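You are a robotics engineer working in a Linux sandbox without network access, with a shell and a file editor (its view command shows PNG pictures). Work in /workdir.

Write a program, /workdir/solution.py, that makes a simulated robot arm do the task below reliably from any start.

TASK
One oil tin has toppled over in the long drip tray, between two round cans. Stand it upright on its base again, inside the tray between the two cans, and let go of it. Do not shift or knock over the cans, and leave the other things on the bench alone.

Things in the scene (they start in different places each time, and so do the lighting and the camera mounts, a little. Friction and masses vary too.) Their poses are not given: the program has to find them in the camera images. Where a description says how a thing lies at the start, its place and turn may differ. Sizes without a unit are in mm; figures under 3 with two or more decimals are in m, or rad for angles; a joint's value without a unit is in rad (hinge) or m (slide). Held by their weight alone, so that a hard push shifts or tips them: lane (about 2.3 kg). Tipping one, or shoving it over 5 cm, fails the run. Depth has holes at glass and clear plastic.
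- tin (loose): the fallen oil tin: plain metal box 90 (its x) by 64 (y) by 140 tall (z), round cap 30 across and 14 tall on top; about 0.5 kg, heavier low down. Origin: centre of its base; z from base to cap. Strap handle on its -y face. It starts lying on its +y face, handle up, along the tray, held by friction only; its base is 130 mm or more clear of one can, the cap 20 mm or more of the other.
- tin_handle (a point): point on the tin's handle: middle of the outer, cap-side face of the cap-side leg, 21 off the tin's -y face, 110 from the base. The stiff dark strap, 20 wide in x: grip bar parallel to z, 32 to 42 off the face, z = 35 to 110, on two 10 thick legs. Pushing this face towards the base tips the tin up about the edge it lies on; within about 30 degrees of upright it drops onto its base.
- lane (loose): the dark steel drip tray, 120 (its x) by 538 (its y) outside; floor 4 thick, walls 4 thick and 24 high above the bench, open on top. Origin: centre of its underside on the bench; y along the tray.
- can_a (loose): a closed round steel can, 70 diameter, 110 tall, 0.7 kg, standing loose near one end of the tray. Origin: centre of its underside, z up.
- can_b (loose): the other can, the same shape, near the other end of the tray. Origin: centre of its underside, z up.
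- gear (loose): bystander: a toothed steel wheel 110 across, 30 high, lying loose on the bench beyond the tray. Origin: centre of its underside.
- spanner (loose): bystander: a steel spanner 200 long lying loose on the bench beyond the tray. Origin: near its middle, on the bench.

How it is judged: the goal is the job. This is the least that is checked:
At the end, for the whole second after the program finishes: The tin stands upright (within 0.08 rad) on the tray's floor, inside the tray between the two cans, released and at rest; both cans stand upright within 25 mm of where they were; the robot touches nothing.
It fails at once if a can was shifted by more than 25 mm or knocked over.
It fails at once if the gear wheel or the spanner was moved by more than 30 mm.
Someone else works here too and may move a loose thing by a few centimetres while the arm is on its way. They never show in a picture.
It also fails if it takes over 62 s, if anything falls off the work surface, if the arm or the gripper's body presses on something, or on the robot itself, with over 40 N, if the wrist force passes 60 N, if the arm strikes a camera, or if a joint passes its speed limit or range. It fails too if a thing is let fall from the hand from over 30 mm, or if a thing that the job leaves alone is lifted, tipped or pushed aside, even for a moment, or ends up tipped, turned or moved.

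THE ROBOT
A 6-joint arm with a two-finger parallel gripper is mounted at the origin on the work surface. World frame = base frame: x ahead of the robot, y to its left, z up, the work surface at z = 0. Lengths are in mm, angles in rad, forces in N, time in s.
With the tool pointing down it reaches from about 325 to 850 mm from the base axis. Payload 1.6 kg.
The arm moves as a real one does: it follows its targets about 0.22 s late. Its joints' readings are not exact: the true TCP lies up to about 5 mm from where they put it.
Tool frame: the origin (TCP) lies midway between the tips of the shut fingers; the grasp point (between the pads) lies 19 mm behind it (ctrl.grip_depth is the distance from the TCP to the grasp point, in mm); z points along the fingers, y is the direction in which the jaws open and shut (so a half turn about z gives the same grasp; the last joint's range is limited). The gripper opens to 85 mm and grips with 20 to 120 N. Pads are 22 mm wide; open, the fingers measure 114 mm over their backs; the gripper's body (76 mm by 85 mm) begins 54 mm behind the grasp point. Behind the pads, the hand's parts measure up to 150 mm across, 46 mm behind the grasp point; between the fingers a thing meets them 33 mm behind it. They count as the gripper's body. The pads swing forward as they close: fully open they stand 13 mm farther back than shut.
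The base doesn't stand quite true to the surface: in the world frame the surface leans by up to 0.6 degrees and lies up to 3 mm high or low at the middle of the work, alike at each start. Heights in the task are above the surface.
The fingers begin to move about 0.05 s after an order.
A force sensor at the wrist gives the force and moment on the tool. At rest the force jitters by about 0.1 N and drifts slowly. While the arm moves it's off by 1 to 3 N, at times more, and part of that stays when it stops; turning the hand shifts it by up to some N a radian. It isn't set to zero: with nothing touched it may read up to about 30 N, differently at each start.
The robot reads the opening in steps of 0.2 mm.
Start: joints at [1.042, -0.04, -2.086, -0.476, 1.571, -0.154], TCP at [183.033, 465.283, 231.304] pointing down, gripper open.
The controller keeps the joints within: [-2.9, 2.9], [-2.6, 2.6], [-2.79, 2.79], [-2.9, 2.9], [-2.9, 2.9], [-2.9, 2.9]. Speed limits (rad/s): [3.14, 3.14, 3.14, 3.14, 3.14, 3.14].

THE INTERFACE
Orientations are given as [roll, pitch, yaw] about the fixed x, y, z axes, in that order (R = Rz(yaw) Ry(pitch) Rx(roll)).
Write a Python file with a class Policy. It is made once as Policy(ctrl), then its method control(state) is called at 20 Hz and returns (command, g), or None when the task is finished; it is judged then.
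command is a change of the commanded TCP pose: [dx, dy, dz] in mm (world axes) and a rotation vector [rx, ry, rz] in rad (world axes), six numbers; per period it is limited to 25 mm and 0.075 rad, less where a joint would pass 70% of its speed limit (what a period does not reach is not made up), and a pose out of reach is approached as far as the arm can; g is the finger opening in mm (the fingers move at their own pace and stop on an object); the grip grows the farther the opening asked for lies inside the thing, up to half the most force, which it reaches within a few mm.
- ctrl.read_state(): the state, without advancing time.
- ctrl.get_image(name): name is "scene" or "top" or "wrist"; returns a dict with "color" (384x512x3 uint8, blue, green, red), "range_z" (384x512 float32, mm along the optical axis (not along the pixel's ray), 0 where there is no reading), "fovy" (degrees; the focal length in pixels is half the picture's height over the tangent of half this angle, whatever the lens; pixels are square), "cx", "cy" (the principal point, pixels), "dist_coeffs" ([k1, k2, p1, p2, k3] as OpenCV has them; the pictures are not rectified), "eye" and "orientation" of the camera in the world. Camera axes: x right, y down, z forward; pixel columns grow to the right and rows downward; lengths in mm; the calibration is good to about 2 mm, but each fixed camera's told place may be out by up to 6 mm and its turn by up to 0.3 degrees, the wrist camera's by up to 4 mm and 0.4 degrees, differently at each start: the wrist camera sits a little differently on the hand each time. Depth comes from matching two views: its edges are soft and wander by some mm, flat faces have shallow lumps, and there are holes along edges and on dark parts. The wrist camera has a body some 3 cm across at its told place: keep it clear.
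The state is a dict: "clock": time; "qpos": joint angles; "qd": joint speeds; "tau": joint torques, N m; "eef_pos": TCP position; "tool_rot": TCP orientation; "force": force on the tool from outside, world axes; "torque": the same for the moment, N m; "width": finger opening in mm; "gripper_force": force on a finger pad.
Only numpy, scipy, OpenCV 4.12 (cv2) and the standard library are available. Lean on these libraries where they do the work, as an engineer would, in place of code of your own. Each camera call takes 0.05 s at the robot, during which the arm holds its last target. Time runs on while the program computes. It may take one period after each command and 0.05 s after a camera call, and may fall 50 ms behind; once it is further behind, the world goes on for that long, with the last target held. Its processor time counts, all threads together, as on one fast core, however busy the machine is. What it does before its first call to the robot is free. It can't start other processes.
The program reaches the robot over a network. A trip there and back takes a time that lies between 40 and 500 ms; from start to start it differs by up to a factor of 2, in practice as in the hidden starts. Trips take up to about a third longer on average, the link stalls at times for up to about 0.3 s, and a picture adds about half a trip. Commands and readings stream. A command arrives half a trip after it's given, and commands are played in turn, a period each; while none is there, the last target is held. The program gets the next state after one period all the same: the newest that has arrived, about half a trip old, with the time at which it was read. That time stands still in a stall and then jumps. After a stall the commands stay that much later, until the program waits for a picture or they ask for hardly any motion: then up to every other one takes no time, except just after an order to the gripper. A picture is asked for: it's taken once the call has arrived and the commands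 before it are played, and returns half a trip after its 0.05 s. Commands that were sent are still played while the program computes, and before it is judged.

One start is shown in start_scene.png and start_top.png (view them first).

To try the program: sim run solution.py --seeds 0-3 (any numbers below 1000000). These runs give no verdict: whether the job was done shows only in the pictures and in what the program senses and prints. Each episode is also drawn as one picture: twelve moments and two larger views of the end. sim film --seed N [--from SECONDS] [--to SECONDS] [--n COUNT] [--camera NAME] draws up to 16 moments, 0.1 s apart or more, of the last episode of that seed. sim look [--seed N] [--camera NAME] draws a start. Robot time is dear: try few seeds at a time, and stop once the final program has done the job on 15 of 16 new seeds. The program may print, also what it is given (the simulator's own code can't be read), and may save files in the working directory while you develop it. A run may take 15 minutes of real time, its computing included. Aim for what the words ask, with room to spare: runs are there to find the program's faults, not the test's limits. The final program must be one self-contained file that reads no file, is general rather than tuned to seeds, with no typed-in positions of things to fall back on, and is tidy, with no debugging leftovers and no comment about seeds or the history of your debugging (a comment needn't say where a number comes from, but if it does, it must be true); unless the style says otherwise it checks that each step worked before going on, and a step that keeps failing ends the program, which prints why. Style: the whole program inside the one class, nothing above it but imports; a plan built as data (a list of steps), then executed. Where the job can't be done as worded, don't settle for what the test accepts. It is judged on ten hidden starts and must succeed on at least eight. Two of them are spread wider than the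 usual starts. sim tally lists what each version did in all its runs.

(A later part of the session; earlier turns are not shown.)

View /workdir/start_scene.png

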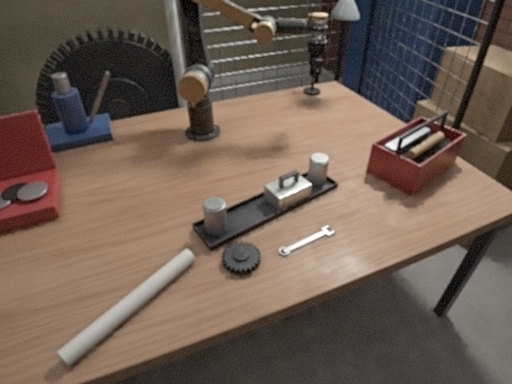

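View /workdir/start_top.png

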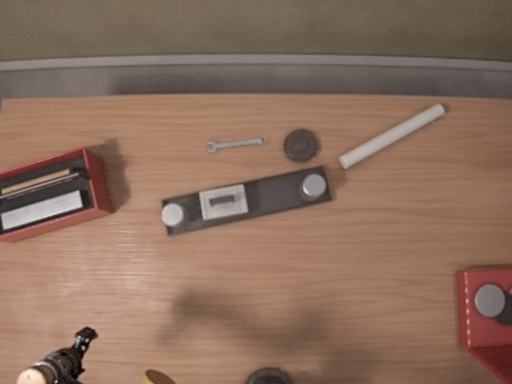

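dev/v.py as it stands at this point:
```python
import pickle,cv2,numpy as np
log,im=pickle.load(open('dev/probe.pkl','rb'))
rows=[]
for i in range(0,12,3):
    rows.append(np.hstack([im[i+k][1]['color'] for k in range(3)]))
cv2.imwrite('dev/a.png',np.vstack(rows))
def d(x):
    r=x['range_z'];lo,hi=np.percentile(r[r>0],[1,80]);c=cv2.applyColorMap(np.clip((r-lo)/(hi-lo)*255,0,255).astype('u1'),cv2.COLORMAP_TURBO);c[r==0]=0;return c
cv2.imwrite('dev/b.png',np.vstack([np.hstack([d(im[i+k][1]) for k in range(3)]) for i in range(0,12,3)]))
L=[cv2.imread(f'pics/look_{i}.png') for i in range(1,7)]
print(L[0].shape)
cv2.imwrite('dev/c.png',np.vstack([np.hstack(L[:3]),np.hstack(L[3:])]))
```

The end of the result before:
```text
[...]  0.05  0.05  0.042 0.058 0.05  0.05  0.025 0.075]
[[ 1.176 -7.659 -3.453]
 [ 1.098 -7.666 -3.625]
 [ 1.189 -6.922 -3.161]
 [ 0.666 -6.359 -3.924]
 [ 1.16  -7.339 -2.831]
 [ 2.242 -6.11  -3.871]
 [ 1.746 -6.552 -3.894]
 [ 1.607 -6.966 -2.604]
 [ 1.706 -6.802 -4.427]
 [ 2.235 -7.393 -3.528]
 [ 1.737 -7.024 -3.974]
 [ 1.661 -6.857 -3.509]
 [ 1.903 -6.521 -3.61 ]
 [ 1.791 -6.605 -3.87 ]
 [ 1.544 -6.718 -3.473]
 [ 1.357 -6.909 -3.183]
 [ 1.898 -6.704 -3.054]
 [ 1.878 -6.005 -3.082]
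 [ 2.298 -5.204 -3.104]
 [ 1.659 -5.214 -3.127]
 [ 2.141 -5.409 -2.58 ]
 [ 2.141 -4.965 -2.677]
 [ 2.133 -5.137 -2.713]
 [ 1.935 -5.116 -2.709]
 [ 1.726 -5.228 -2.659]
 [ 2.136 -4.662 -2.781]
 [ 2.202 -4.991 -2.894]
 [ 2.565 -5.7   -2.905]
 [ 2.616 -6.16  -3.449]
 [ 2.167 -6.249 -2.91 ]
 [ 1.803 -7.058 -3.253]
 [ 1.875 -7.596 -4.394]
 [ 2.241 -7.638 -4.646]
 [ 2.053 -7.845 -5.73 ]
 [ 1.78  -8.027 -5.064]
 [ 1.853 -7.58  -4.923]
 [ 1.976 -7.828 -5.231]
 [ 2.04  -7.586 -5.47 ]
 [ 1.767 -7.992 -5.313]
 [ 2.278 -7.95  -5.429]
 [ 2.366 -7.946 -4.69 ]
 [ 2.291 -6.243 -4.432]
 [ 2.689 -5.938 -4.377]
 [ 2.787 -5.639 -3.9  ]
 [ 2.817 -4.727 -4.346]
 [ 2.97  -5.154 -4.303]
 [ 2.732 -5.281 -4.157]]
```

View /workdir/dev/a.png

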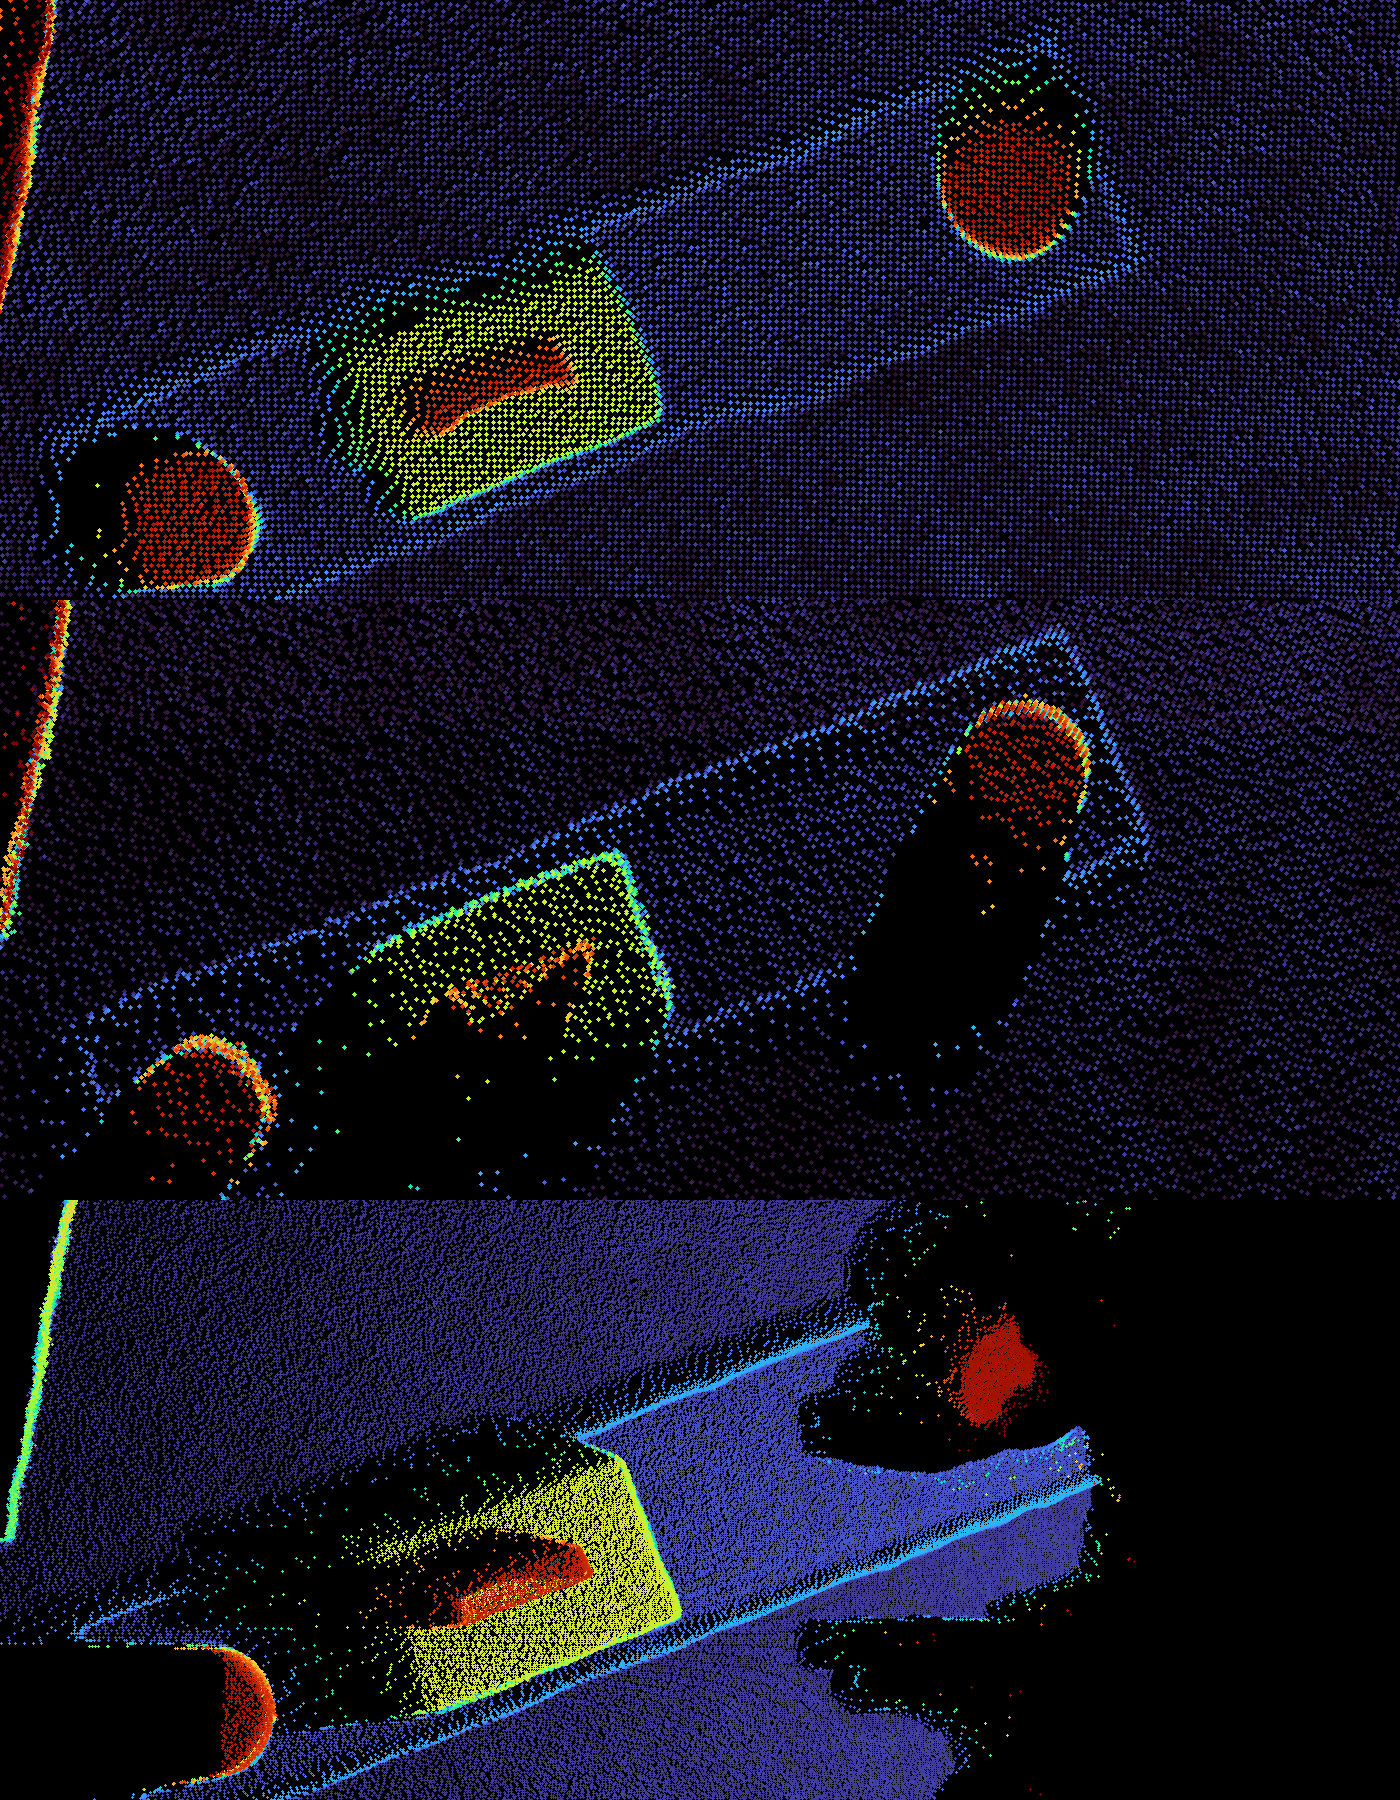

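```bash
cd /workdir; cat > dev/f.py <<'E'
exec(open('dev/k.py').read().split('out=[]')[0])
out=[]
for i in (2,5,11,14):
    P,ok=cloud(im[i][1]);st=im[i][2];R=Ro.from_euler('xyz',st['tool_rot'])
    Q=R.inv().apply(P[ok]-st['eef_pos']);Q=Q[Q[:,2]<25]
    img=np.zeros((400,1500,3),'u1')
    for p in Q:
        col=tuple(int(a) for a in cv2.applyColorMap(np.uint8([[np.clip((p[0]+20)*6,0,255)]]),cv2.COLORMAP_TURBO)[0,0])
        cv2.circle(img,(int(500+p[1]*6),int(100-p[2]*6)),1,col,-1)
        cv2.circle(img,(int(1250+p[0]*6),int(100-p[2]*6)),1,col,-1)
    w=st['width']/2
    for y in(0,w,-w): cv2.line(img,(int(500+y*6),0),(int(500+y*6),400),(255,255,255))
    for y in(11,-11): cv2.line(img,(int(1250+y*6),0),(int(1250+y*6),400),(255,255,255))
    cv2.line(img,(0,100),(1500,100),(255,255,255));out.append(img)
cv2.imwrite('dev/a.png',np.vstack(out))
d1,a2,a3,d4,d5,d6=243.78,367.2,343.53,76.6,203.31,222.06
def ik(p,R):
    z=R[:,2];w=p-d6*z
    q1=np.arctan2(w[1],w[0])-np.arcsin(d4/np.hypot(*w[:2]))
    er=np.array([np.cos(q1),np.sin(q1),0]);el=np.array([-np.sin(q1),np.cos(q1),0])
    q5=np.arccos(-z@el);c=np.arctan2(-z[2],z@er)
    e5=er*np.sin(c)+np.array([0,0,np.cos(c)])
    q6=np.arctan2(-R[:,1]@e5*-1*-1,R[:,0]@e5)
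    r=w@er-d5*np.sin(c);h=w[2]-d5*np.cos(c)-d1
    q3=-np.arccos((r*r+h*h-a2*a2-a3*a3)/(2*a2*a3))
    q2=np.arctan2(r,h)-np.arctan2(a3*np.sin(-q3),a2+a3*np.cos(q3))
    return np.array([q1,q2,q3,c-q2+q3,q5,q6])
for n,x,st in im[::3]: print(ik(st['eef_pos'],Ro.from_euler('xyz',st['tool_rot']).as_matrix()),st['qpos'])
for sg in(1,-1):
  Q=[]
  for X in(450,520,600,680):
    for Y in(-150,0,150):
      for psi in(-.65,0,.65):
        s=sg*np.array([-np.sin(psi),np.cos(psi),0]);up=np.array([0,0,1.])
        for th,ds,h in((50,160,160),(50,60,90),(20,50,140),(-40,50,80),(-40,-20,180)):
            t=np.radians(th);z=-(s*np.sin(t)+up*np.cos(t));x=-s*np.cos(t)+up*np.sin(t)
            q=ik(np.array([X,Y,h])+s*ds,np.c_[x,np.cross(z,x),z]);Q.append(q)
            if not (abs(q)<[2.9,2.6,2.7,2.8,2.8,2.85]).all():print(sg,X,Y,psi,th,q)
  print(np.nanmin(Q,0),np.nanmax(Q,0))
E
python3 dev/f.py
```

View /workdir/dev/a.png

```text
[ 1.041 -0.038 -2.089 -0.473  1.57  -0.154] [ 1.041 -0.038 -2.089 -0.473  1.57  -0.154]
[-0.148 -0.043 -1.927 -0.313  1.577 -1.72 ] [-0.148 -0.043 -1.927 -0.313  1.577 -1.72 ]
[ 0.218  0.11  -1.912 -0.274  0.897 -1.292] [ 0.218  0.11  -1.912 -0.274  0.897 -1.292]
[-0.541  0.174 -1.705  0.273  2.312 -2.345] [-0.541  0.174 -1.705  0.273  2.312 -2.345]
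[-0.084  0.019 -1.832 -0.024  1.413 -2.134] [-0.084  0.019 -1.832 -0.024  1.413 -2.134]
1 450 -150 0.65 50 [ 0.141  0.833 -2.874 -2.663  0.838  0.855]
1 450 -150 0.65 50 [-0.141  1.169 -2.559 -2.86   1.002  0.566]
1 520 150 -0.65 50 [0.428   nan   nan   nan 1.2   2.809]
1 600 0 -0.65 50 [0.226   nan   nan   nan 1.058 2.65 ]
1 600 150 -0.65 50 [0.391   nan   nan   nan 1.173 2.782]
1 680 -150 -0.65 50 [0.041   nan   nan   nan 0.939 2.481]
1 680 0 -0.65 50 [0.207   nan   nan   nan 1.045 2.633]
1 680 150 -0.65 50 [0.36    nan   nan   nan 1.151 2.758]
1 680 150 -0.65 50 [0.3     nan   nan   nan 1.109 2.71 ]
[-0.843 -0.119 -2.874 -2.86   0.698  0.252] [ 0.866  1.169 -0.371  0.779  2.269  2.837]
-1 450 -150 0.65 50 [-0.666  0.908 -0.701  0.818  1.765 -2.975]
-1 450 -150 0.65 50 [-0.628  0.669 -1.341  0.412  1.794 -2.95 ]
-1 450 0 -0.65 50 [-0.747  0.285 -2.719 -1.318  2.438 -1.721]
-1 450 0 0.65 50 [-0.494  0.66  -1.15   0.586  1.894 -2.857]
-1 450 150 -0.65 50 [-0.706 -0.494 -2.883 -0.751  2.442 -1.658]
-1 450 150 -0.65 50 [-0.354  0.973 -2.764 -2.5    2.393 -1.128]
-1 520 -150 0.65 50 [-0.613    nan    nan    nan  1.805 -2.94 ]
-1 520 -150 0.65 50 [-0.572  0.836 -1.048  0.529  1.836 -2.912]
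-1 520 150 -0.65 50 [-0.566  0.068 -2.768 -1.364  2.439 -1.441]
-1 600 -150 0.65 50 [-0.562    nan    nan    nan  1.843 -2.905]
-1 600 -150 0.65 50 [-0.518  1.103 -0.545  0.754  1.876 -2.874]
-1 600 0 0.65 50 [-0.409    nan    nan    nan  1.956 -2.795]
-1 680 -150 0.65 50 [-0.518    nan    nan    nan  1.876 -2.874]
-1 680 -150 0.65 50 [-0.473    nan    nan    nan  1.909 -2.842]
-1 680 0 0.65 50 [-0.374    nan    nan    nan  1.981 -2.768]
-1 680 150 0.65 50 [-0.214    nan    nan    nan  2.091 -2.64 ]
[-1.185 -0.494 -2.883 -2.5    0.873 -2.975] [ 0.5    1.24  -0.297  0.818  2.443 -0.46 ]
/workdir/dev/f.py:25: RuntimeWarning: invalid value encountered in arccos
  q3=-np.arccos((r*r+h*h-a2*a2-a3*a3)/(2*a2*a3))
```

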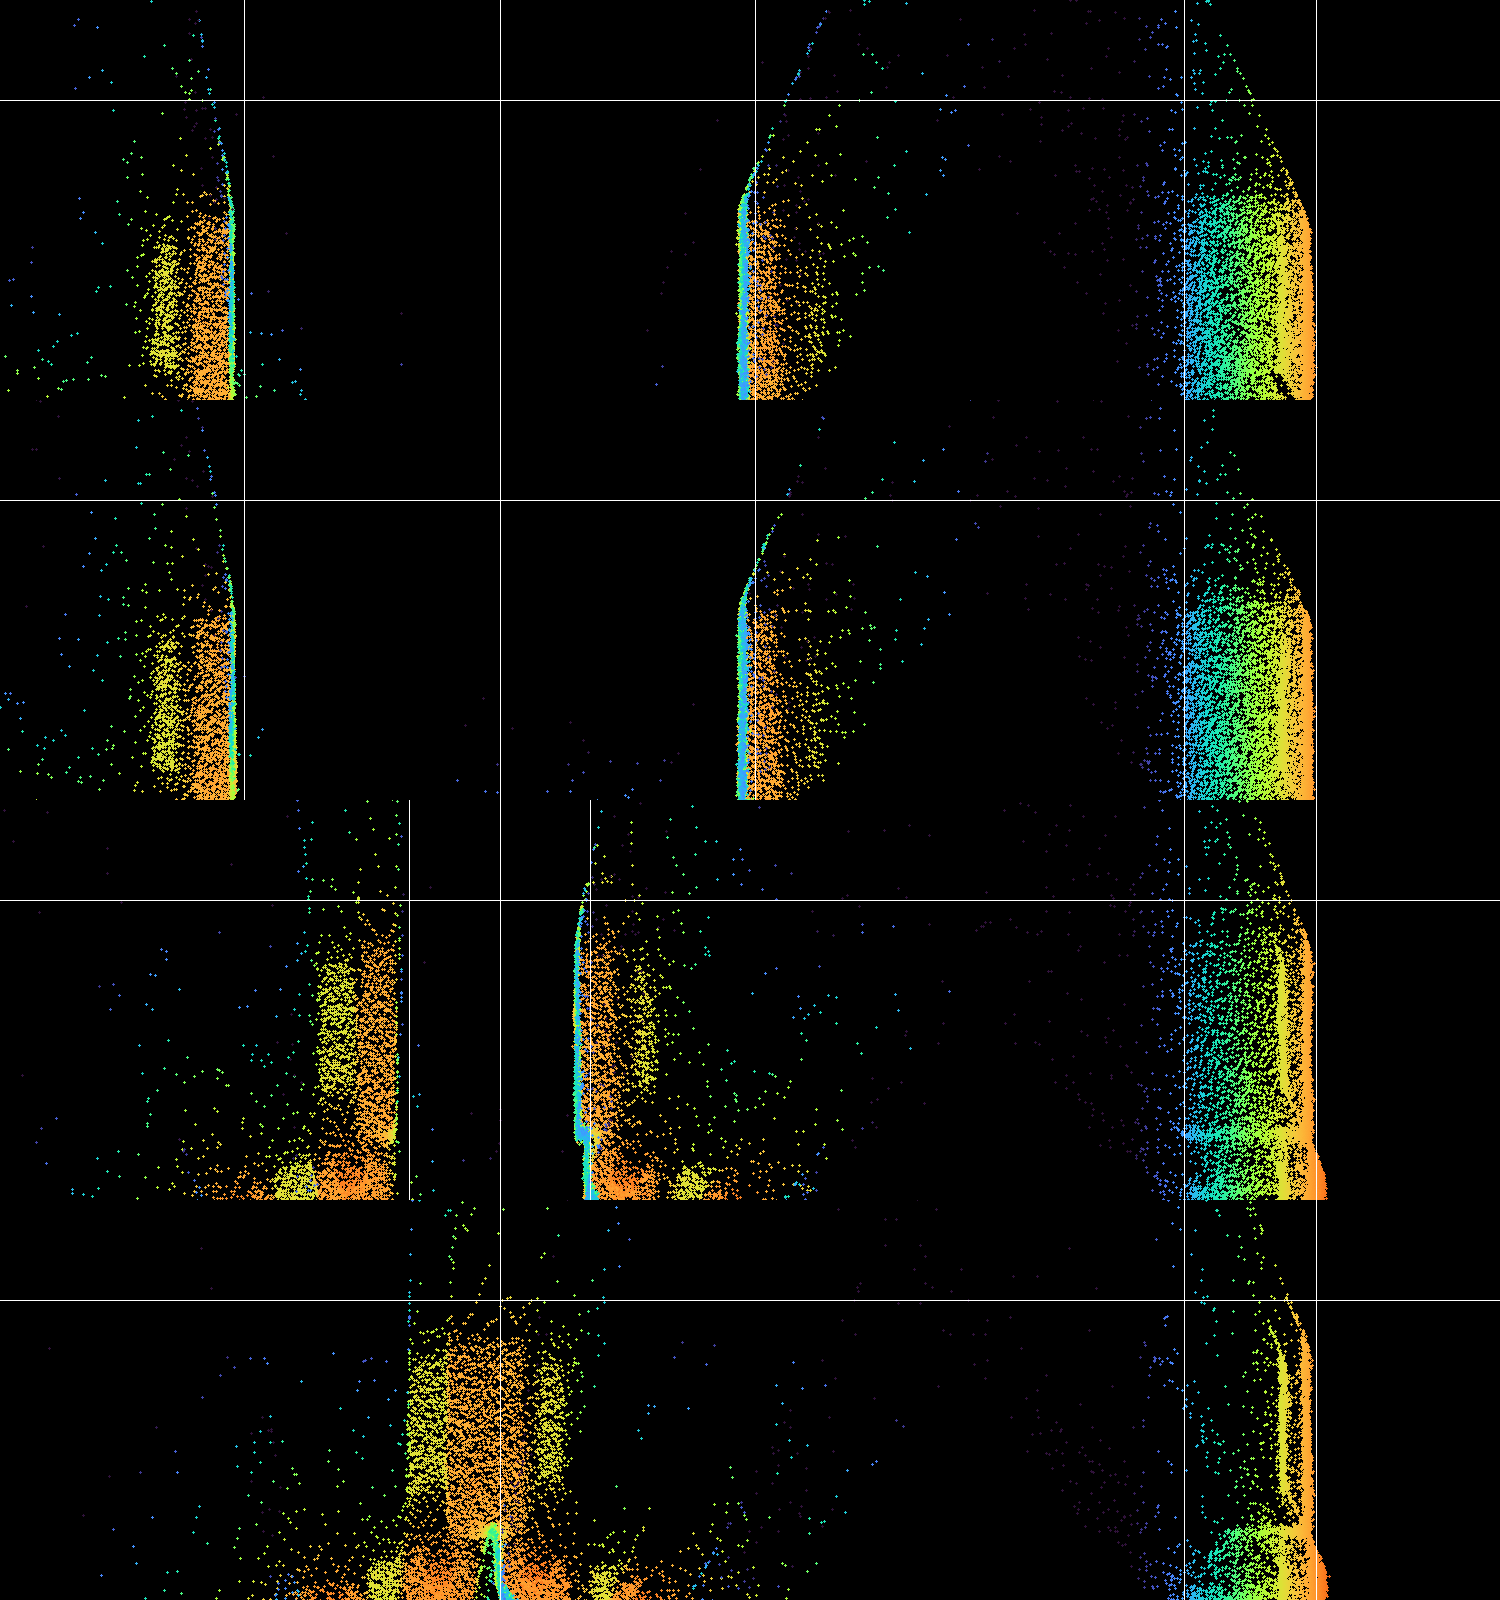

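```bash
cd /workdir; cat > solution.py <<'E'
from collections import Counter, deque, namedtuple

import cv2
import numpy as np
from scipy.optimize import least_squares
from scipy.spatial.transform import Rotation


class Policy:
    """Stands the fallen oil tin upright in its tray.

    The hand leans towards the cap, grips the handle, lifts the tin just off the
    tray's floor, turns it a quarter turn about the jaw axis and sets it down by
    touch. Lengths are in mm, angles in rad.

    A hand pose is [x, y, z of the grasp point, yaw, lean]: yaw points from the
    tin's cap to its base (the wrist camera's side), lean is towards the cap.
    A line is [x, y, angle]: a point and the direction from base to cap.
    """

    class Fault(Exception):
        """A step did not work."""

    Step = namedtuple("Step", "name action recovery resume")
    View = namedtuple("View", "points height normal")

    # The things.
    TIN_WIDTH, TIN_DEPTH, TIN_HEIGHT, HANDLE_WIDTH = 90.0, 64.0, 140.0, 20.0
    FLOOR, WALL_TOP, WALL_OFFSET, SIDE_PLAY = 4.0, 24.0, 58.0, 11.0
    CAN_RADIUS, CAN_TOP = 35.0, 114.0

    # The robot.
    LINKS = (243.8, 367.2, 343.5, 76.6, 203.3, 222.1)
    JOINT_LOW = np.array([-2.8, -2.4, -2.5, -2.4, 0.4, -2.8])
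    JOINT_HIGH = np.array([2.8, 2.4, -0.45, 2.4, 2.75, 2.8])
    BODY_BACK, BODY_RADIUS, CAMERA_RADIUS, PAD_HALF_WIDTH = 54.0, 42.0, 18.0, 11.0
    PERIOD, OPEN = 0.05, 85.0

    # The manoeuvre.
    GRIP_ALONG, GRIP_OFF = 88.0, 36.0  # grasp point: from the base, off the face
    SWING_REACH = 115.0                # the turning tin's reach from the grasp point
    LEANS = np.radians([48, 44, 52, 40, 36, 56, 32, 28, 60, 24])
    STANDOFF, TRAVEL_HEIGHT, LIFT = 100.0, 240.0, 12.0
    BUMP_FORCE, TOUCH_FORCE, TOUCH_SPEED = 14.0, 3.0, 3.0
    TRIES, TIME_LIMIT = 3, 59.0

    def __init__(self, ctrl):
        self.ctrl = ctrl
        self.rays = {}
        self.forces = deque(maxlen=5)
        self.opening = self.OPEN
        self.camera_fix = np.zeros(3)
        self.tin = self.tray = None
        step = self.Step
        self.plan = [
            step("calibrate", self.calibrate, None, "calibrate"),
            step("survey", self.survey, None, "survey"),
            step("hover", self.hover, self.withdraw, "survey"),
            step("approach", self.approach, self.back_out, "hover"),
            step("grasp", self.grasp, self.back_out, "hover"),
            step("lift", self.lift, self.put_back, "hover"),
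            step("turn", self.turn, self.ease_up, "turn"),
            step("align", self.align, None, "align"),
            step("set down", self.set_down, self.ease_up, "align"),
            step("release", self.release, None, "release"),
            step("inspect", self.inspect, self.withdraw, "inspect"),
        ]
        self.runner = self.execute()

    def control(self, state):
        self.state = state
        self.forces.append(np.array(state["force"]))
        if state["clock"] > self.TIME_LIMIT:
            print("Stopped: out of time.")
            return None
        command = next(self.runner, None)
        return None if command is None else (command, self.opening)

    def execute(self):
        """Runs the plan; a failed step is recovered from and tried again."""
        names = [step.name for step in self.plan]
        failures, index = Counter(), 0
        while index < len(self.plan):
            step = self.plan[index]
            try:
                yield from step.action()
                index += 1
            except self.Fault as fault:
                failures[step.name] += 1
                if failures[step.name] >= self.TRIES:
                    print(f"Stopped: '{step.name}' keeps failing: {fault}.")
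                    return
                print(f"'{step.name}' failed: {fault}; going on from '{step.resume}'.")
                if step.recovery:
                    yield from step.recovery()
                index = names.index(step.resume)
        print("Done: the tin stands upright in the tray.")

    def require(self, condition, reason):
        if not condition:
            raise self.Fault(reason)

    # ------------------------------------------------------------------ steps

    def calibrate(self):
        """Corrects the wrist camera's told place from its view of the pads."""
        yield from self.hold(1)
        image = self.ctrl.get_image("wrist")
        self.sync()
        to_tool = self.rot.inv()
        grasp_point = self.tcp - self.rot.apply([0, 0, self.ctrl.grip_depth])
        self.home = np.r_[grasp_point, self.state["tool_rot"][2], 0.0]
        self.pose = self.home.copy()
        self.camera_place = to_tool.apply(image["eye"] - grasp_point)
        x, y, z = to_tool.apply(self.cloud("wrist", image).reshape(-1, 3) - grasp_point).T
        pads = (z > -26) & (z < -4) & (abs(x) < 20) & (abs(abs(y) - self.OPEN / 2) < 12)
        self.require(pads.sum() > 200, "the wrist camera does not see the pads")
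        side = np.percentile(x[pads], 90)
        faces = [y[pads & (x < side - 7) & (x > side - 20) & (y * s > 0)] for s in (-1, 1)]
        self.require(min(map(len, faces)) > 30, "the wrist camera sees only one pad")
        error = np.array([side - self.PAD_HALF_WIDTH, np.mean([np.median(f) for f in faces]), 0])
        self.require(np.linalg.norm(error) < 9, "the pads are not where they should be")
        camera = Rotation.from_euler("xyz", image["orientation"])
        self.camera_fix = camera.inv().apply(self.rot.apply(-error))

    def survey(self):
        """Finds the lying tin and the two cans with a fixed camera."""
        yield from self.hold(1)
        for name in ("top", "scene"):
            view = self.look(name)
            size = (self.TIN_HEIGHT, self.TIN_WIDTH)
            for centre, angle, _ in self.patches(view, self.FLOOR + self.TIN_DEPTH, size):
                cans = self.flanking_cans(view, np.r_[centre[:2], angle])
                if cans is None:
                    continue
                # The base faces the farther can.
                if self.tin is None:
                    order = np.argsort(-np.linalg.norm(cans - centre[:2], axis=1))
                else:
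                    order = np.argsort(cans @ self.axes(self.tin)[0])
                self.cans = cans[order]
                span = self.cans[1] - self.cans[0]
                self.tray = np.r_[self.cans.mean(0), np.arctan2(span[1], span[0])]
                base = centre[:2] - self.axes(self.tray)[0] * self.TIN_HEIGHT / 2
                self.tin = np.r_[base, self.tray[2]]
                self.floor_z = centre[2] - self.TIN_DEPTH
                return
        raise self.Fault("no tin is seen lying between two cans")

    def hover(self):
        """Brings the hand over the tin and measures everything from there."""
        self.choose_lean()
        target = self.backed(self.grasp_pose(self.lean), self.STANDOFF)
        if np.linalg.norm(target[:2] - self.pose[:2]) > 120:
            yield from self.travel(target)
        else:
            yield from self.move(target)
        yield from self.hold(6)
        self.update_cans()
        self.measure_lying_tin()

    def approach(self):
        """Puts the open fingers around the handle, following the tin if it was moved."""
        self.choose_lean()
        yield from self.move(self.backed(self.grasp_pose(self.lean), self.STANDOFF - 25))
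        for _ in range(3):
            yield from self.move(self.grasp_pose(self.lean), speed=90, limit=self.BUMP_FORCE)
            yield from self.hold(6)
            self.measure_lying_tin()
            miss = np.linalg.norm(self.grasp_pose(self.lean)[:3] - self.pose[:3])
            self.require(miss < 15, f"the tin has moved by {miss:.0f} mm")
            if miss < 4:
                return
        raise self.Fault("the fingers do not line up with the handle")

    def grasp(self):
        """Closes on the handle and notes where the tin is in the hand."""
        yield from self.move(self.grasp_pose(self.lean))
        yield from self.set_fingers(self.HANDLE_WIDTH + 14, 120)
        yield from self.set_fingers(self.HANDLE_WIDTH - 14, 35)
        yield from self.hold(6)
        self.measure_lying_tin()
        yield from self.wait_for(self.holding, "the fingers did not close on the handle")
        along = self.to_line(self.tin, self.pose)[0]
        self.require(abs(along - self.GRIP_ALONG) < 12, "the grip is off its place on the handle")
        self.grip = np.array([self.pose[2] - self.floor_z, along])
        self.picked_at = self.pose.copy()

    def lift(self):
        """Lifts the tin off the floor and centres it where there is room to turn it."""
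        self.update_cans()
        yield from self.move(self.pose + [0, 0, self.LIFT, 0, 0], speed=25, limit=25)
        target = self.turning_pose(self.lean)
        target[2] = self.pose[2]
        yield from self.move(target, speed=70, limit=self.BUMP_FORCE)
        self.require(self.holding(), "the handle slipped out of the fingers")
        self.clearance = self.LIFT

    def turn(self):
        """Turns the tin upright with its lowest edge just above the floor."""
        path = np.tile(self.pose, (40, 1))
        path[:, 4] = np.linspace(self.pose[4], self.lean - np.pi / 2, len(path))
        turned = self.lean - path[:, 4]
        rise = self.grip @ [np.cos(turned), np.sin(turned)]
        path[:, 2] += rise - rise[0]
        yield from self.follow(path, speed=60, turn_rate=0.45, limit=self.BUMP_FORCE)
        self.require(self.holding(), "the handle slipped out of the fingers")

    def align(self):
        """Looks at the held tin, and squares and centres it over the tray's floor."""
        for _ in range(3):
            yield from self.hold(8)
            offset, twist, tilt, self.gap = self.measure_held_tin()
            if abs(offset) < 2.5 and abs(twist) < 0.03 and abs(tilt) < 0.025 and self.gap > 2:
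                return
            shift = -offset * self.axes(self.tray)[1]
            rise = max(0.0, 6 - self.gap)
            yield from self.move(self.pose + np.r_[shift, rise, -twist, -tilt], speed=25)
        raise self.Fault("the tin does not hang square over the tray")

    def set_down(self):
        """Lowers the tin until the floor takes its weight."""
        floor_at = self.pose[2] - self.gap
        yield from self.move(self.pose - [0, 0, max(0.0, self.gap - 5), 0, 0], speed=20)
        yield from self.settle()
        free = self.force()[2]
        while self.force(2)[2] - free < self.TOUCH_FORCE:
            self.require(self.pose[2] > floor_at - 12, "the tin does not meet the floor")
            yield self.command(self.pose - [0, 0, self.TOUCH_SPEED * self.PERIOD, 0, 0])
        overshoot = self.state["eef_pos"][2] - self.tcp[2]
        yield self.command(self.pose + [0, 0, overshoot, 0, 0])
        yield from self.hold(10)
        self.require(self.pose[2] < floor_at + 6, "the tin met something above the floor")

    def release(self):
        """Opens the fingers gently and takes the hand away."""
        yield from self.set_fingers(self.HANDLE_WIDTH + 8, 25)
        yield from self.set_fingers(60, 100)
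        yield from self.wait_for(lambda: self.state["width"] > 50, "the fingers do not open")
        away = -60 * self.axes(self.tray)[0]
        yield from self.move(self.pose + np.r_[away, 110, 0, 0], speed=120)

    def inspect(self):
        """Checks that the tin stands level, at its full height, between the cans."""
        yield from self.hold(6)
        top = self.FLOOR + self.TIN_HEIGHT
        for name in ("top", "scene"):
            view = self.look(name)
            for centre, _, height in self.patches(view, top, (self.TIN_WIDTH, self.TIN_DEPTH)):
                along, across = self.to_line(self.tray, centre)
                ends = self.to_line(self.tray, self.cans)[0]
                if ends[0] < along < ends[1] and abs(across) < 20 and abs(height - top) < 5:
                    return
        raise self.Fault("the tin is not seen standing in the tray")

    # ------------------------------------------------------------- recoveries

    def back_out(self):
        yield from self.set_fingers(self.OPEN, 100)
        yield from self.hold(10)
        yield from self.move(self.backed(self.pose, self.STANDOFF), speed=100)

    def put_back(self):
        if self.holding():
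            yield from self.move(self.picked_at + [0, 0, 2, 0, 0], speed=40)
        yield from self.back_out()

    def ease_up(self):
        yield from self.move(self.pose + [0, 0, 6, 0, 0], speed=25)
        yield from self.hold(15)

    def withdraw(self):
        """Takes the arm out of the fixed cameras' way."""
        yield from self.travel(self.home)
        yield from self.hold(6)

    # --------------------------------------------------------------- geometry

    @staticmethod
    def axes(line):
        c, s = np.cos(line[2]), np.sin(line[2])
        return np.array([[c, s], [-s, c]])

    def to_line(self, line, points):
        """Distances of world points along and across a line."""
        return np.moveaxis((points[..., :2] - line[:2]) @ self.axes(line).T, -1, 0)

    @staticmethod
    def rotation(pose):
        return Rotation.from_euler("xyz", [np.pi, -pose[4], pose[3]])

    def backed(self, pose, distance):
        """The pose drawn back along the fingers."""
        return pose - np.r_[self.rotation(pose).apply([0, 0, distance]), 0, 0]

    def pose_on(self, line, along, z, lean):
        """A hand pose over a line, its yaw unwound to suit the last joint."""
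        xy = line[:2] + along * self.axes(line)[0]
        bearing = np.arctan2(xy[1], xy[0])
        return np.r_[xy, z, bearing + (line[2] - bearing) % (2 * np.pi) - np.pi, lean]

    def grasp_pose(self, lean):
        z = self.floor_z + self.TIN_DEPTH + self.GRIP_OFF
        return self.pose_on(self.tin, self.GRIP_ALONG, z, lean)

    def camera_offset(self, lean):
        """The wrist camera's place from the grasp point: towards the cap, and up."""
        side, _, ahead = self.camera_place
        c, s = np.cos(lean), np.sin(lean)
        return np.array([-ahead * s - side * c, -ahead * c + side * s])

    def turning_pose(self, lean):
        """Where the tin on one side and the camera on the other have equal room."""
        camera_reach = self.CAMERA_RADIUS - self.camera_offset(lean - np.pi / 2)[0]
        middle = self.to_line(self.tray, self.cans)[0].mean()
        along = middle + (camera_reach - self.SWING_REACH) / 2
        return self.pose_on(self.tray, along, self.floor_z + self.GRIP_ALONG, lean)

    def joints(self, pose):
        """Inverse kinematics on the arm's working branch; None out of reach."""
        shoulder, upper, fore, offset, wrist, hand = self.LINKS
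        x, y, z = self.rotation(pose).as_matrix().T
        centre = pose[:3] - (hand - self.ctrl.grip_depth) * z
        q1 = np.arctan2(centre[1], centre[0]) - np.arcsin(offset / np.hypot(*centre[:2]))
        out, left = np.c_[self.axes([0, 0, q1]), [0, 0]]
        pitch = np.arctan2(-z[2], z @ out)
        link = out * np.sin(pitch) + [0, 0, np.cos(pitch)]
        end = centre - wrist * link - [0, 0, shoulder]
        r, h = end @ out, end[2]
        bend = (r * r + h * h - upper ** 2 - fore ** 2) / (2 * upper * fore)
        if abs(bend) >= 1:
            return None
        q3 = -np.arccos(bend)
        q2 = np.arctan2(r, h) + np.arctan2(fore * np.sin(q3), upper + fore * bend)
        return np.array([q1, q2, q3, pitch - q2 + q3, np.arccos(-z @ left),
                         np.arctan2(-y @ link, x @ link)])

    def reachable(self, pose):
        q = self.joints(pose)
        return q is not None and np.all((q > self.JOINT_LOW) & (q < self.JOINT_HIGH))

    def can_clearance(self, pose):
        """Least distance from the gripper's body or the camera to a can, side on."""
        c, s = np.cos(pose[4]), np.sin(pose[4])
        flank = np.outer(self.BODY_BACK + np.arange(0, 150, 5), [s, c])
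        side = self.BODY_RADIUS * np.array([c, -s])
        outline = np.vstack([flank + side, flank - side, self.camera_offset(pose[4])])
        outline += [self.to_line(self.tray, pose)[0], pose[2] - self.floor_z + self.FLOOR]
        beside = abs(outline[:, :1] - self.to_line(self.tray, self.cans)[0]) - self.CAN_RADIUS
        distance = np.hypot(np.maximum(beside, 0), np.maximum(outline[:, 1:] - self.CAN_TOP, 0))
        distance[-1] -= self.CAMERA_RADIUS
        return distance.min()

    def choose_lean(self):
        """Picks a starting lean at which the whole job is in reach and clear of the cans."""
        for lean in self.LEANS:
            grasp, start = self.grasp_pose(lean), self.turning_pose(lean)
            end = start - [0, 0, 0, 0, np.pi / 2]
            start[2] = grasp[2]
            poses = [self.backed(grasp, self.STANDOFF), grasp, start, end]
            if all(self.reachable(p) and self.can_clearance(p) > 14 for p in poses):
                self.lean = lean
                return
        raise self.Fault("the handle cannot be reached clear of the cans")

    # ------------------------------------------------------------- perception

    def cloud(self, name, image):
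        """World points for all pixels; NaN where there is no reading."""
        depth = cv2.medianBlur(image["range_z"], 3)
        rows, cols = depth.shape
        if name not in self.rays:
            f = rows / 2 / np.tan(np.radians(image["fovy"]) / 2)
            matrix = np.array([[f, 0, image["cx"]], [0, f, image["cy"]], [0, 0, 1]])
            pixels = np.dstack(np.meshgrid(np.arange(cols), np.arange(rows))).astype(float)
            flat = cv2.undistortPoints(pixels.reshape(-1, 1, 2), matrix, image["dist_coeffs"])
            self.rays[name] = np.dstack([flat.reshape(rows, cols, 2), np.ones((rows, cols))])
        points = self.rays[name] * np.where(depth > 0, depth, np.nan)[..., None]
        if name == "wrist":
            points += self.camera_fix
        return points @ Rotation.from_euler("xyz", image["orientation"]).as_matrix().T + image["eye"]

    def look(self, name):
        """Takes a picture: points, their heights above the bench, and their normals."""
        points = self.cloud(name, self.ctrl.get_image(name))
        sample = points[::4, ::4].reshape(-1, 3)
        reach = np.hypot(sample[:, 0], sample[:, 1])
        bench = (abs(sample[:, 2]) < 20) & (reach > 200) & (reach < 950)
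        if self.tray is not None:
            bench &= abs(self.to_line(self.tray, sample)[1]) > self.WALL_OFFSET + 12
        self.require(bench.sum() > 100, f"the {name} camera does not see the bench")
        plane = self.fit_plane(sample[bench, :2], sample[bench, 2])
        height = points[..., 2] - points[..., :2] @ plane[:2] - plane[2]
        normal = np.cross(cv2.Sobel(points, -1, 0, 1, ksize=5), cv2.Sobel(points, -1, 1, 0, ksize=5))
        return self.View(points, height, normal / (np.linalg.norm(normal, axis=2, keepdims=True) + 1e-9))

    @staticmethod
    def fit_plane(inputs, values):
        """Robust linear fit: the two slopes and the constant."""
        design = np.c_[inputs, np.ones(len(values))]
        weight = 1 / (1 + ((values - np.median(values)) / 5) ** 2)
        for _ in range(8):
            plane = np.linalg.lstsq(design * weight[:, None], values * weight, rcond=None)[0]
            weight = 1 / (1 + ((design @ plane - values) / 2) ** 2)
        return plane

    @staticmethod
    def patches(view, height, size):
        """Level patches of a given height and size: (centre, long side's angle, height)."""
        mask = (abs(view.height - height) < 8).astype(np.uint8)
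        mask = cv2.morphologyEx(mask, cv2.MORPH_OPEN, np.ones((3, 3), np.uint8))
        count, labels, stats, _ = cv2.connectedComponentsWithStats(mask)
        found = []
        for label in range(1, count):
            if not 40 < stats[label, cv2.CC_STAT_AREA] < 5000:
                continue
            patch = labels == label
            points = view.points[patch]
            centre, sides, degrees = cv2.minAreaRect(points[:, :2].astype(np.float32))
            if np.all(abs(np.sort(sides)[::-1] - size) < 20):
                angle = np.radians(degrees + 90 * (sides[0] < sides[1]))
                found.append((np.r_[centre, np.median(points[:, 2])], angle,
                              np.median(view.height[patch])))
        return found

    def find_cans(self, view):
        tops = self.patches(view, self.CAN_TOP, (2 * self.CAN_RADIUS,) * 2)
        return np.array([centre[:2] for centre, _, _ in tops]).reshape(-1, 2)

    def flanking_cans(self, view, line):
        """The nearest can beyond each end of a tin lying on the line, or None."""
        cans = self.find_cans(view)
        along, across = self.to_line(line, cans)
        pair = []
        for ahead in (along, -along):
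            fits = np.flatnonzero((ahead > 80) & (ahead < 400) & (abs(across) < 25 + 0.2 * ahead))
            if not len(fits):
                return None
            pair.append(cans[fits[np.argmin(ahead[fits])]])
        return np.array(pair)

    def update_cans(self):
        """Finds the cans again; one that the arm hides keeps its last known place."""
        missing = {0, 1}
        for name in ("top", "scene"):
            for can in self.find_cans(self.look(name)):
                for index in list(missing):
                    if np.linalg.norm(can - self.cans[index]) < 70:
                        self.cans[index] = can
                        missing.remove(index)
            if not missing:
                return

    def measure_tray(self, view, region):
        """Fits the tray's centre line to the tops of its long walls within a region."""
        along, across = self.to_line(self.tray, view.points)
        rim = region & (abs(view.height - self.WALL_TOP + 3) < 6) & (abs(across) < 130)
        self.require(rim.sum() > 200, "the tray's walls are not seen")
        along, across = along[rim], across[rim]
        middle = np.median(along)
        along = along - middle

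        shifts, best = np.arange(-60, 61), (-1, 0, 0)
        for slope in np.arange(-0.25, 0.25, 0.01):
            lateral = np.sort(across - slope * along)
            left, right = (np.searchsorted(lateral, shifts + wall + 3)
                           - np.searchsorted(lateral, shifts + wall - 3)
                           for wall in (self.WALL_OFFSET, -self.WALL_OFFSET))
            score = left.astype(float) * right
            best = max(best, (score.max(), shifts[score.argmax()], slope))
        self.require(best[0] > 60 ** 2, "the tray's two walls are not both seen")

        def residual(p):
            return abs(across - p[0] - p[1] * along) - p[2]

        shift, slope, _ = least_squares(residual, [*best[1:], self.WALL_OFFSET],
                                        loss="cauchy", f_scale=1.5).x
        origin = self.tray[:2] + np.array([middle, shift]) @ self.axes(self.tray)
        self.tray = np.r_[origin, self.tray[2] + np.arctan(slope)]

    def measure_lying_tin(self):
        """Measures the lying tin's upper face, and the tray beyond it, from the wrist."""
        view = self.look("wrist")
        self.sync()
        along, across = self.to_line(self.tin, view.points)
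        face = ((abs(view.height - self.FLOOR - self.TIN_DEPTH) < 4) & (view.normal[..., 2] > 0.9)
                & (along > -70) & (along < self.TIN_HEIGHT + 70) & (abs(across) < 110))
        face = cv2.morphologyEx(face.astype(np.uint8), cv2.MORPH_OPEN, np.ones((3, 3), np.uint8))
        points = view.points[face > 0]
        self.require(len(points) > 2000, "the tin is not under the wrist camera")

        # The face is narrowest measured square to the tin's axis.
        angles = self.tin[2] + np.arange(-0.3, 0.3, 0.004)
        lateral = np.c_[-np.sin(angles), np.cos(angles)] @ points[::3, :2].T
        low, high = np.percentile(lateral, [1, 99], axis=1)
        best = np.argmin(high - low)
        width = high[best] - low[best]
        self.require(abs(width - self.TIN_WIDTH) < 10, f"the tin seems {width:.0f} mm wide")
        axes = self.axes([0, 0, angles[best]])
        worn = (self.TIN_WIDTH - width) / 2
        base = np.percentile(points[:, :2] @ axes[0], 0.5) - worn
        self.tin = np.r_[np.array([base, (low[best] + high[best]) / 2]) @ axes, angles[best]]
        self.floor_z = np.median(points[:, 2]) - self.TIN_DEPTH
        self.measure_tray(view, self.to_line(self.tin, view.points)[0] < -40)

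    def measure_held_tin(self):
        """The upright tin's sideways offset and twist in the tray, tilt and ground gap."""
        view = self.look("wrist")
        self.sync()
        face_at = self.to_line(self.tray, self.pose)[0] + self.grip[0] - self.TIN_DEPTH
        self.measure_tray(view, self.to_line(self.tray, view.points)[0] < face_at + 10)
        face_at = self.to_line(self.tray, self.pose)[0] + self.grip[0] - self.TIN_DEPTH
        along, across = self.to_line(self.tray, view.points)
        facing = view.normal[..., :2] @ self.axes(self.tray)[0] < -0.85
        face = facing & (abs(along - face_at) < 28) & (abs(across) < 70) & (view.height < 130)
        self.require(face.sum() > 2000, "the held tin is not seen")
        along, across, height = along[face], across[face], view.height[face]
        flanks = abs(across - np.median(across)) > self.HANDLE_WIDTH
        plane = self.fit_plane(np.c_[across, height][flanks], along[flanks])
        on_plane = abs(np.c_[across, height] @ plane[:2] + plane[2] - along) < 2.5
        low, high = np.percentile(across[on_plane], [1, 99])
        width = high - low
        self.require(abs(width - self.TIN_WIDTH) < 10, f"the held tin seems {width:.0f} mm wide")
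        twist, tilt = -np.arctan(plane[0]), np.arctan(plane[1])
        edge = np.percentile(height[on_plane], 0.5) - (self.TIN_WIDTH - width) / 2
        gap = edge - self.FLOOR - self.TIN_DEPTH * max(0.0, np.sin(tilt))
        return (low + high) / 2, twist, tilt, gap

    def holding(self):
        return abs(self.state["width"] - self.HANDLE_WIDTH) < 4 and self.state["gripper_force"] > 15

    def force(self, count=5):
        return np.mean(list(self.forces)[-count:], axis=0)

    # ----------------------------------------------------------------- motion

    def sync(self):
        """Takes the resting arm's reading as the pose that commands start from."""
        self.state = self.ctrl.read_state()
        self.tcp = np.array(self.state["eef_pos"])
        self.rot = Rotation.from_euler("xyz", self.state["tool_rot"])

    def command(self, pose):
        """The command that takes the target to a pose."""
        rot = self.rotation(pose)
        tcp = pose[:3] + rot.apply([0, 0, self.ctrl.grip_depth])
        change = np.r_[tcp - self.tcp, (rot * self.rot.inv()).as_rotvec()]
        self.pose, self.tcp, self.rot = pose.copy(), tcp, rot
        return change

    def hold(self, periods):
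        for _ in range(periods):
            yield np.zeros(6)

    def wait_for(self, condition, reason, periods=50):
        for _ in range(periods):
            if condition():
                return
            yield from self.hold(1)
        raise self.Fault(reason)

    def settle(self):
        def arrived():
            return (np.linalg.norm(self.state["eef_pos"] - self.tcp) < 1.5
                    and np.abs(self.state["qd"]).max() < 0.02)

        yield from self.wait_for(arrived, "the arm does not come to rest at its target")
        yield from self.hold(self.forces.maxlen)

    def set_fingers(self, opening, speed):
        periods = int(abs(opening - self.opening) / speed / self.PERIOD) + 1
        for self.opening in np.linspace(self.opening, opening, periods + 1)[1:]:
            yield from self.hold(1)

    def follow(self, path, speed, turn_rate, limit=None):
        """Follows poses at the given mean speeds; a force change over limit is a fault."""
        legs = np.diff(path, axis=0)
        times = np.maximum(np.linalg.norm(legs[:, :3], axis=1) / speed,
                           np.linalg.norm(legs[:, 3:], axis=1) / turn_rate)
        times = np.r_[0, np.cumsum(times + 1e-9)]
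        periods = int(times[-1] / self.PERIOD) + 5
        free = self.force()
        for u in np.linspace(0, 1, periods + 1)[1:]:
            now = times[-1] * u * u * (3 - 2 * u)
            yield self.command(np.array([np.interp(now, times, column) for column in path.T]))
            push = np.linalg.norm(self.force(2) - free)
            self.require(limit is None or push < limit, f"the hand met {push:.0f} N")

    def move(self, pose, speed=120, limit=None):
        yield from self.follow(np.array([self.pose, pose]), speed, 0.6, limit)

    def travel(self, pose):
        """Goes to a far pose in an arc over the things on the bench."""
        u = np.linspace(0, 1, 40)
        path = self.pose + np.outer(u, pose - self.pose)
        ramp = np.sin(np.pi / 2 * np.minimum(1, 4 * np.minimum(u, 1 - u)))
        path[:, 2] += ramp * np.maximum(0, self.TRAVEL_HEIGHT - path[:, 2])
        yield from self.follow(path, 220, 0.8)
E
cat > dev/wrap.py <<'E'


import pickle, time
_Base = Policy
class Policy(_Base):
    def __init__(s, ctrl):
        s._im=[]; s._log=[]; s._ev=[]
        outer=s
        class C:
            grip_depth=ctrl.grip_depth
            def read_state(_): return ctrl.read_state()
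            def get_image(_,n):
                im=ctrl.get_image(n); outer._im.append((n,im,ctrl.read_state(),outer._step)); return im
        s._real=ctrl; s._step=''
        super().__init__(C())
        def wrap(st):
            def f():
                s._step=st.name; print(f'[{s.state["clock"]:.1f}] {st.name}')
                yield from st.action()
            return st._replace(action=f)
        s.plan=[wrap(p) for p in s.plan]
        np.set_printoptions(precision=2,suppress=True,linewidth=170)
    def choose_lean(s):
        super().choose_lean(); print('   lean',round(np.degrees(s.lean)),'cans',s.cans.ravel(),'gaps',s.to_line(s.tin,s.cans)[0]-[-35,189],'clear %.0f'%s.can_clearance(s.grasp_pose(s.lean)))
    def measure_lying_tin(s):
        super().measure_lying_tin(); print('   tin',s.tin[:2],'%.3f floor %.1f'%(s.tin[2],s.floor_z),'tray %.3f off %.1f'%(s.tray[2],s.to_line(s.tray,s.tin[:2]+70*s.axes(s.tin)[0])[1]),'hand',s.to_line(s.tin,s.pose),'w %.1f'%s.state['width'])
    def measure_held_tin(s):
        r=super().measure_held_tin(); print('   held off %.1f twist %.3f tilt %.3f gap %.1f'%r); return r
    def control(s,st):
        r=super().control(st)
        s._log.append((s._step,st,getattr(s,'tcp',None),s.opening))
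        if r is None:
            s._step='end'
            for n in('top','scene','wrist'): s.ctrl.get_image(n)
            name='/workdir/dev/run_%d_%d.pkl'%tuple(s._im[1][1]['eye'][:2]*100)
            print('   fix',s.camera_fix,name)
            pickle.dump((s._log,s._im,{k:v for k,v in s.__dict__.items() if isinstance(v,(np.ndarray,float))}),open(name,'wb'))
        return r
E
cat > dev/off.py <<'E'
import sys,pickle,numpy as np,time
sys.path.insert(0,'/workdir');from solution import Policy
np.set_printoptions(precision=2,suppress=True,linewidth=170)
log,im=pickle.load(open('dev/probe.pkl','rb'))
class C:
    grip_depth=18.7
    def get_image(s,n): return [x for m,x,_ in im if m==n][0]
    def read_state(s): return im[2][2]
p=Policy(C());p.state=log[0]
t=time.process_time();list(p.calibrate());print(p.camera_fix,p.camera_place,time.process_time()-t)
list(p.survey());print(p.tin,p.tray,p.cans,p.floor_z,time.process_time()-t)
v=p.look('scene');print(p.find_cans(v),p.patches(v,68,(140,90)), np.nanmedian(v.normal[250:300,200:300],(0,1)))
p.choose_lean();g=p.grasp_pose(p.lean);print(np.degrees(p.lean),g,p.joints(g),p.can_clearance(g),p.home,p.joints(p.home))
E
python3 dev/off.py
```

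```text
[ 2.1  -1.23 -0.34] [  68.57  -19.27 -124.19] 0.2913944530000001
[554.77 183.74   1.96] [543.47 200.77   1.96] [[626.75  -4.29]
 [460.19 405.83]] -2.305503752149889 0.7083724229999999
[[467.93 393.96]
 [636.09 -15.09]] [(array([523.98, 243.56,  61.05]), np.float64(1.9415131442238887), np.float64(68.63332986433596))] [-0.    0.    0.99]
48.00000000000001 [521.66 265.27  97.69  -1.19   0.84] [ 0.59  0.58 -1.9  -0.68  0.76  1.87] 29.770321149950675 [182.98 463.89 247.43   1.19   0.  ] [ 1.04 -0.04 -2.09 -0.48  1.57 -0.15]
```

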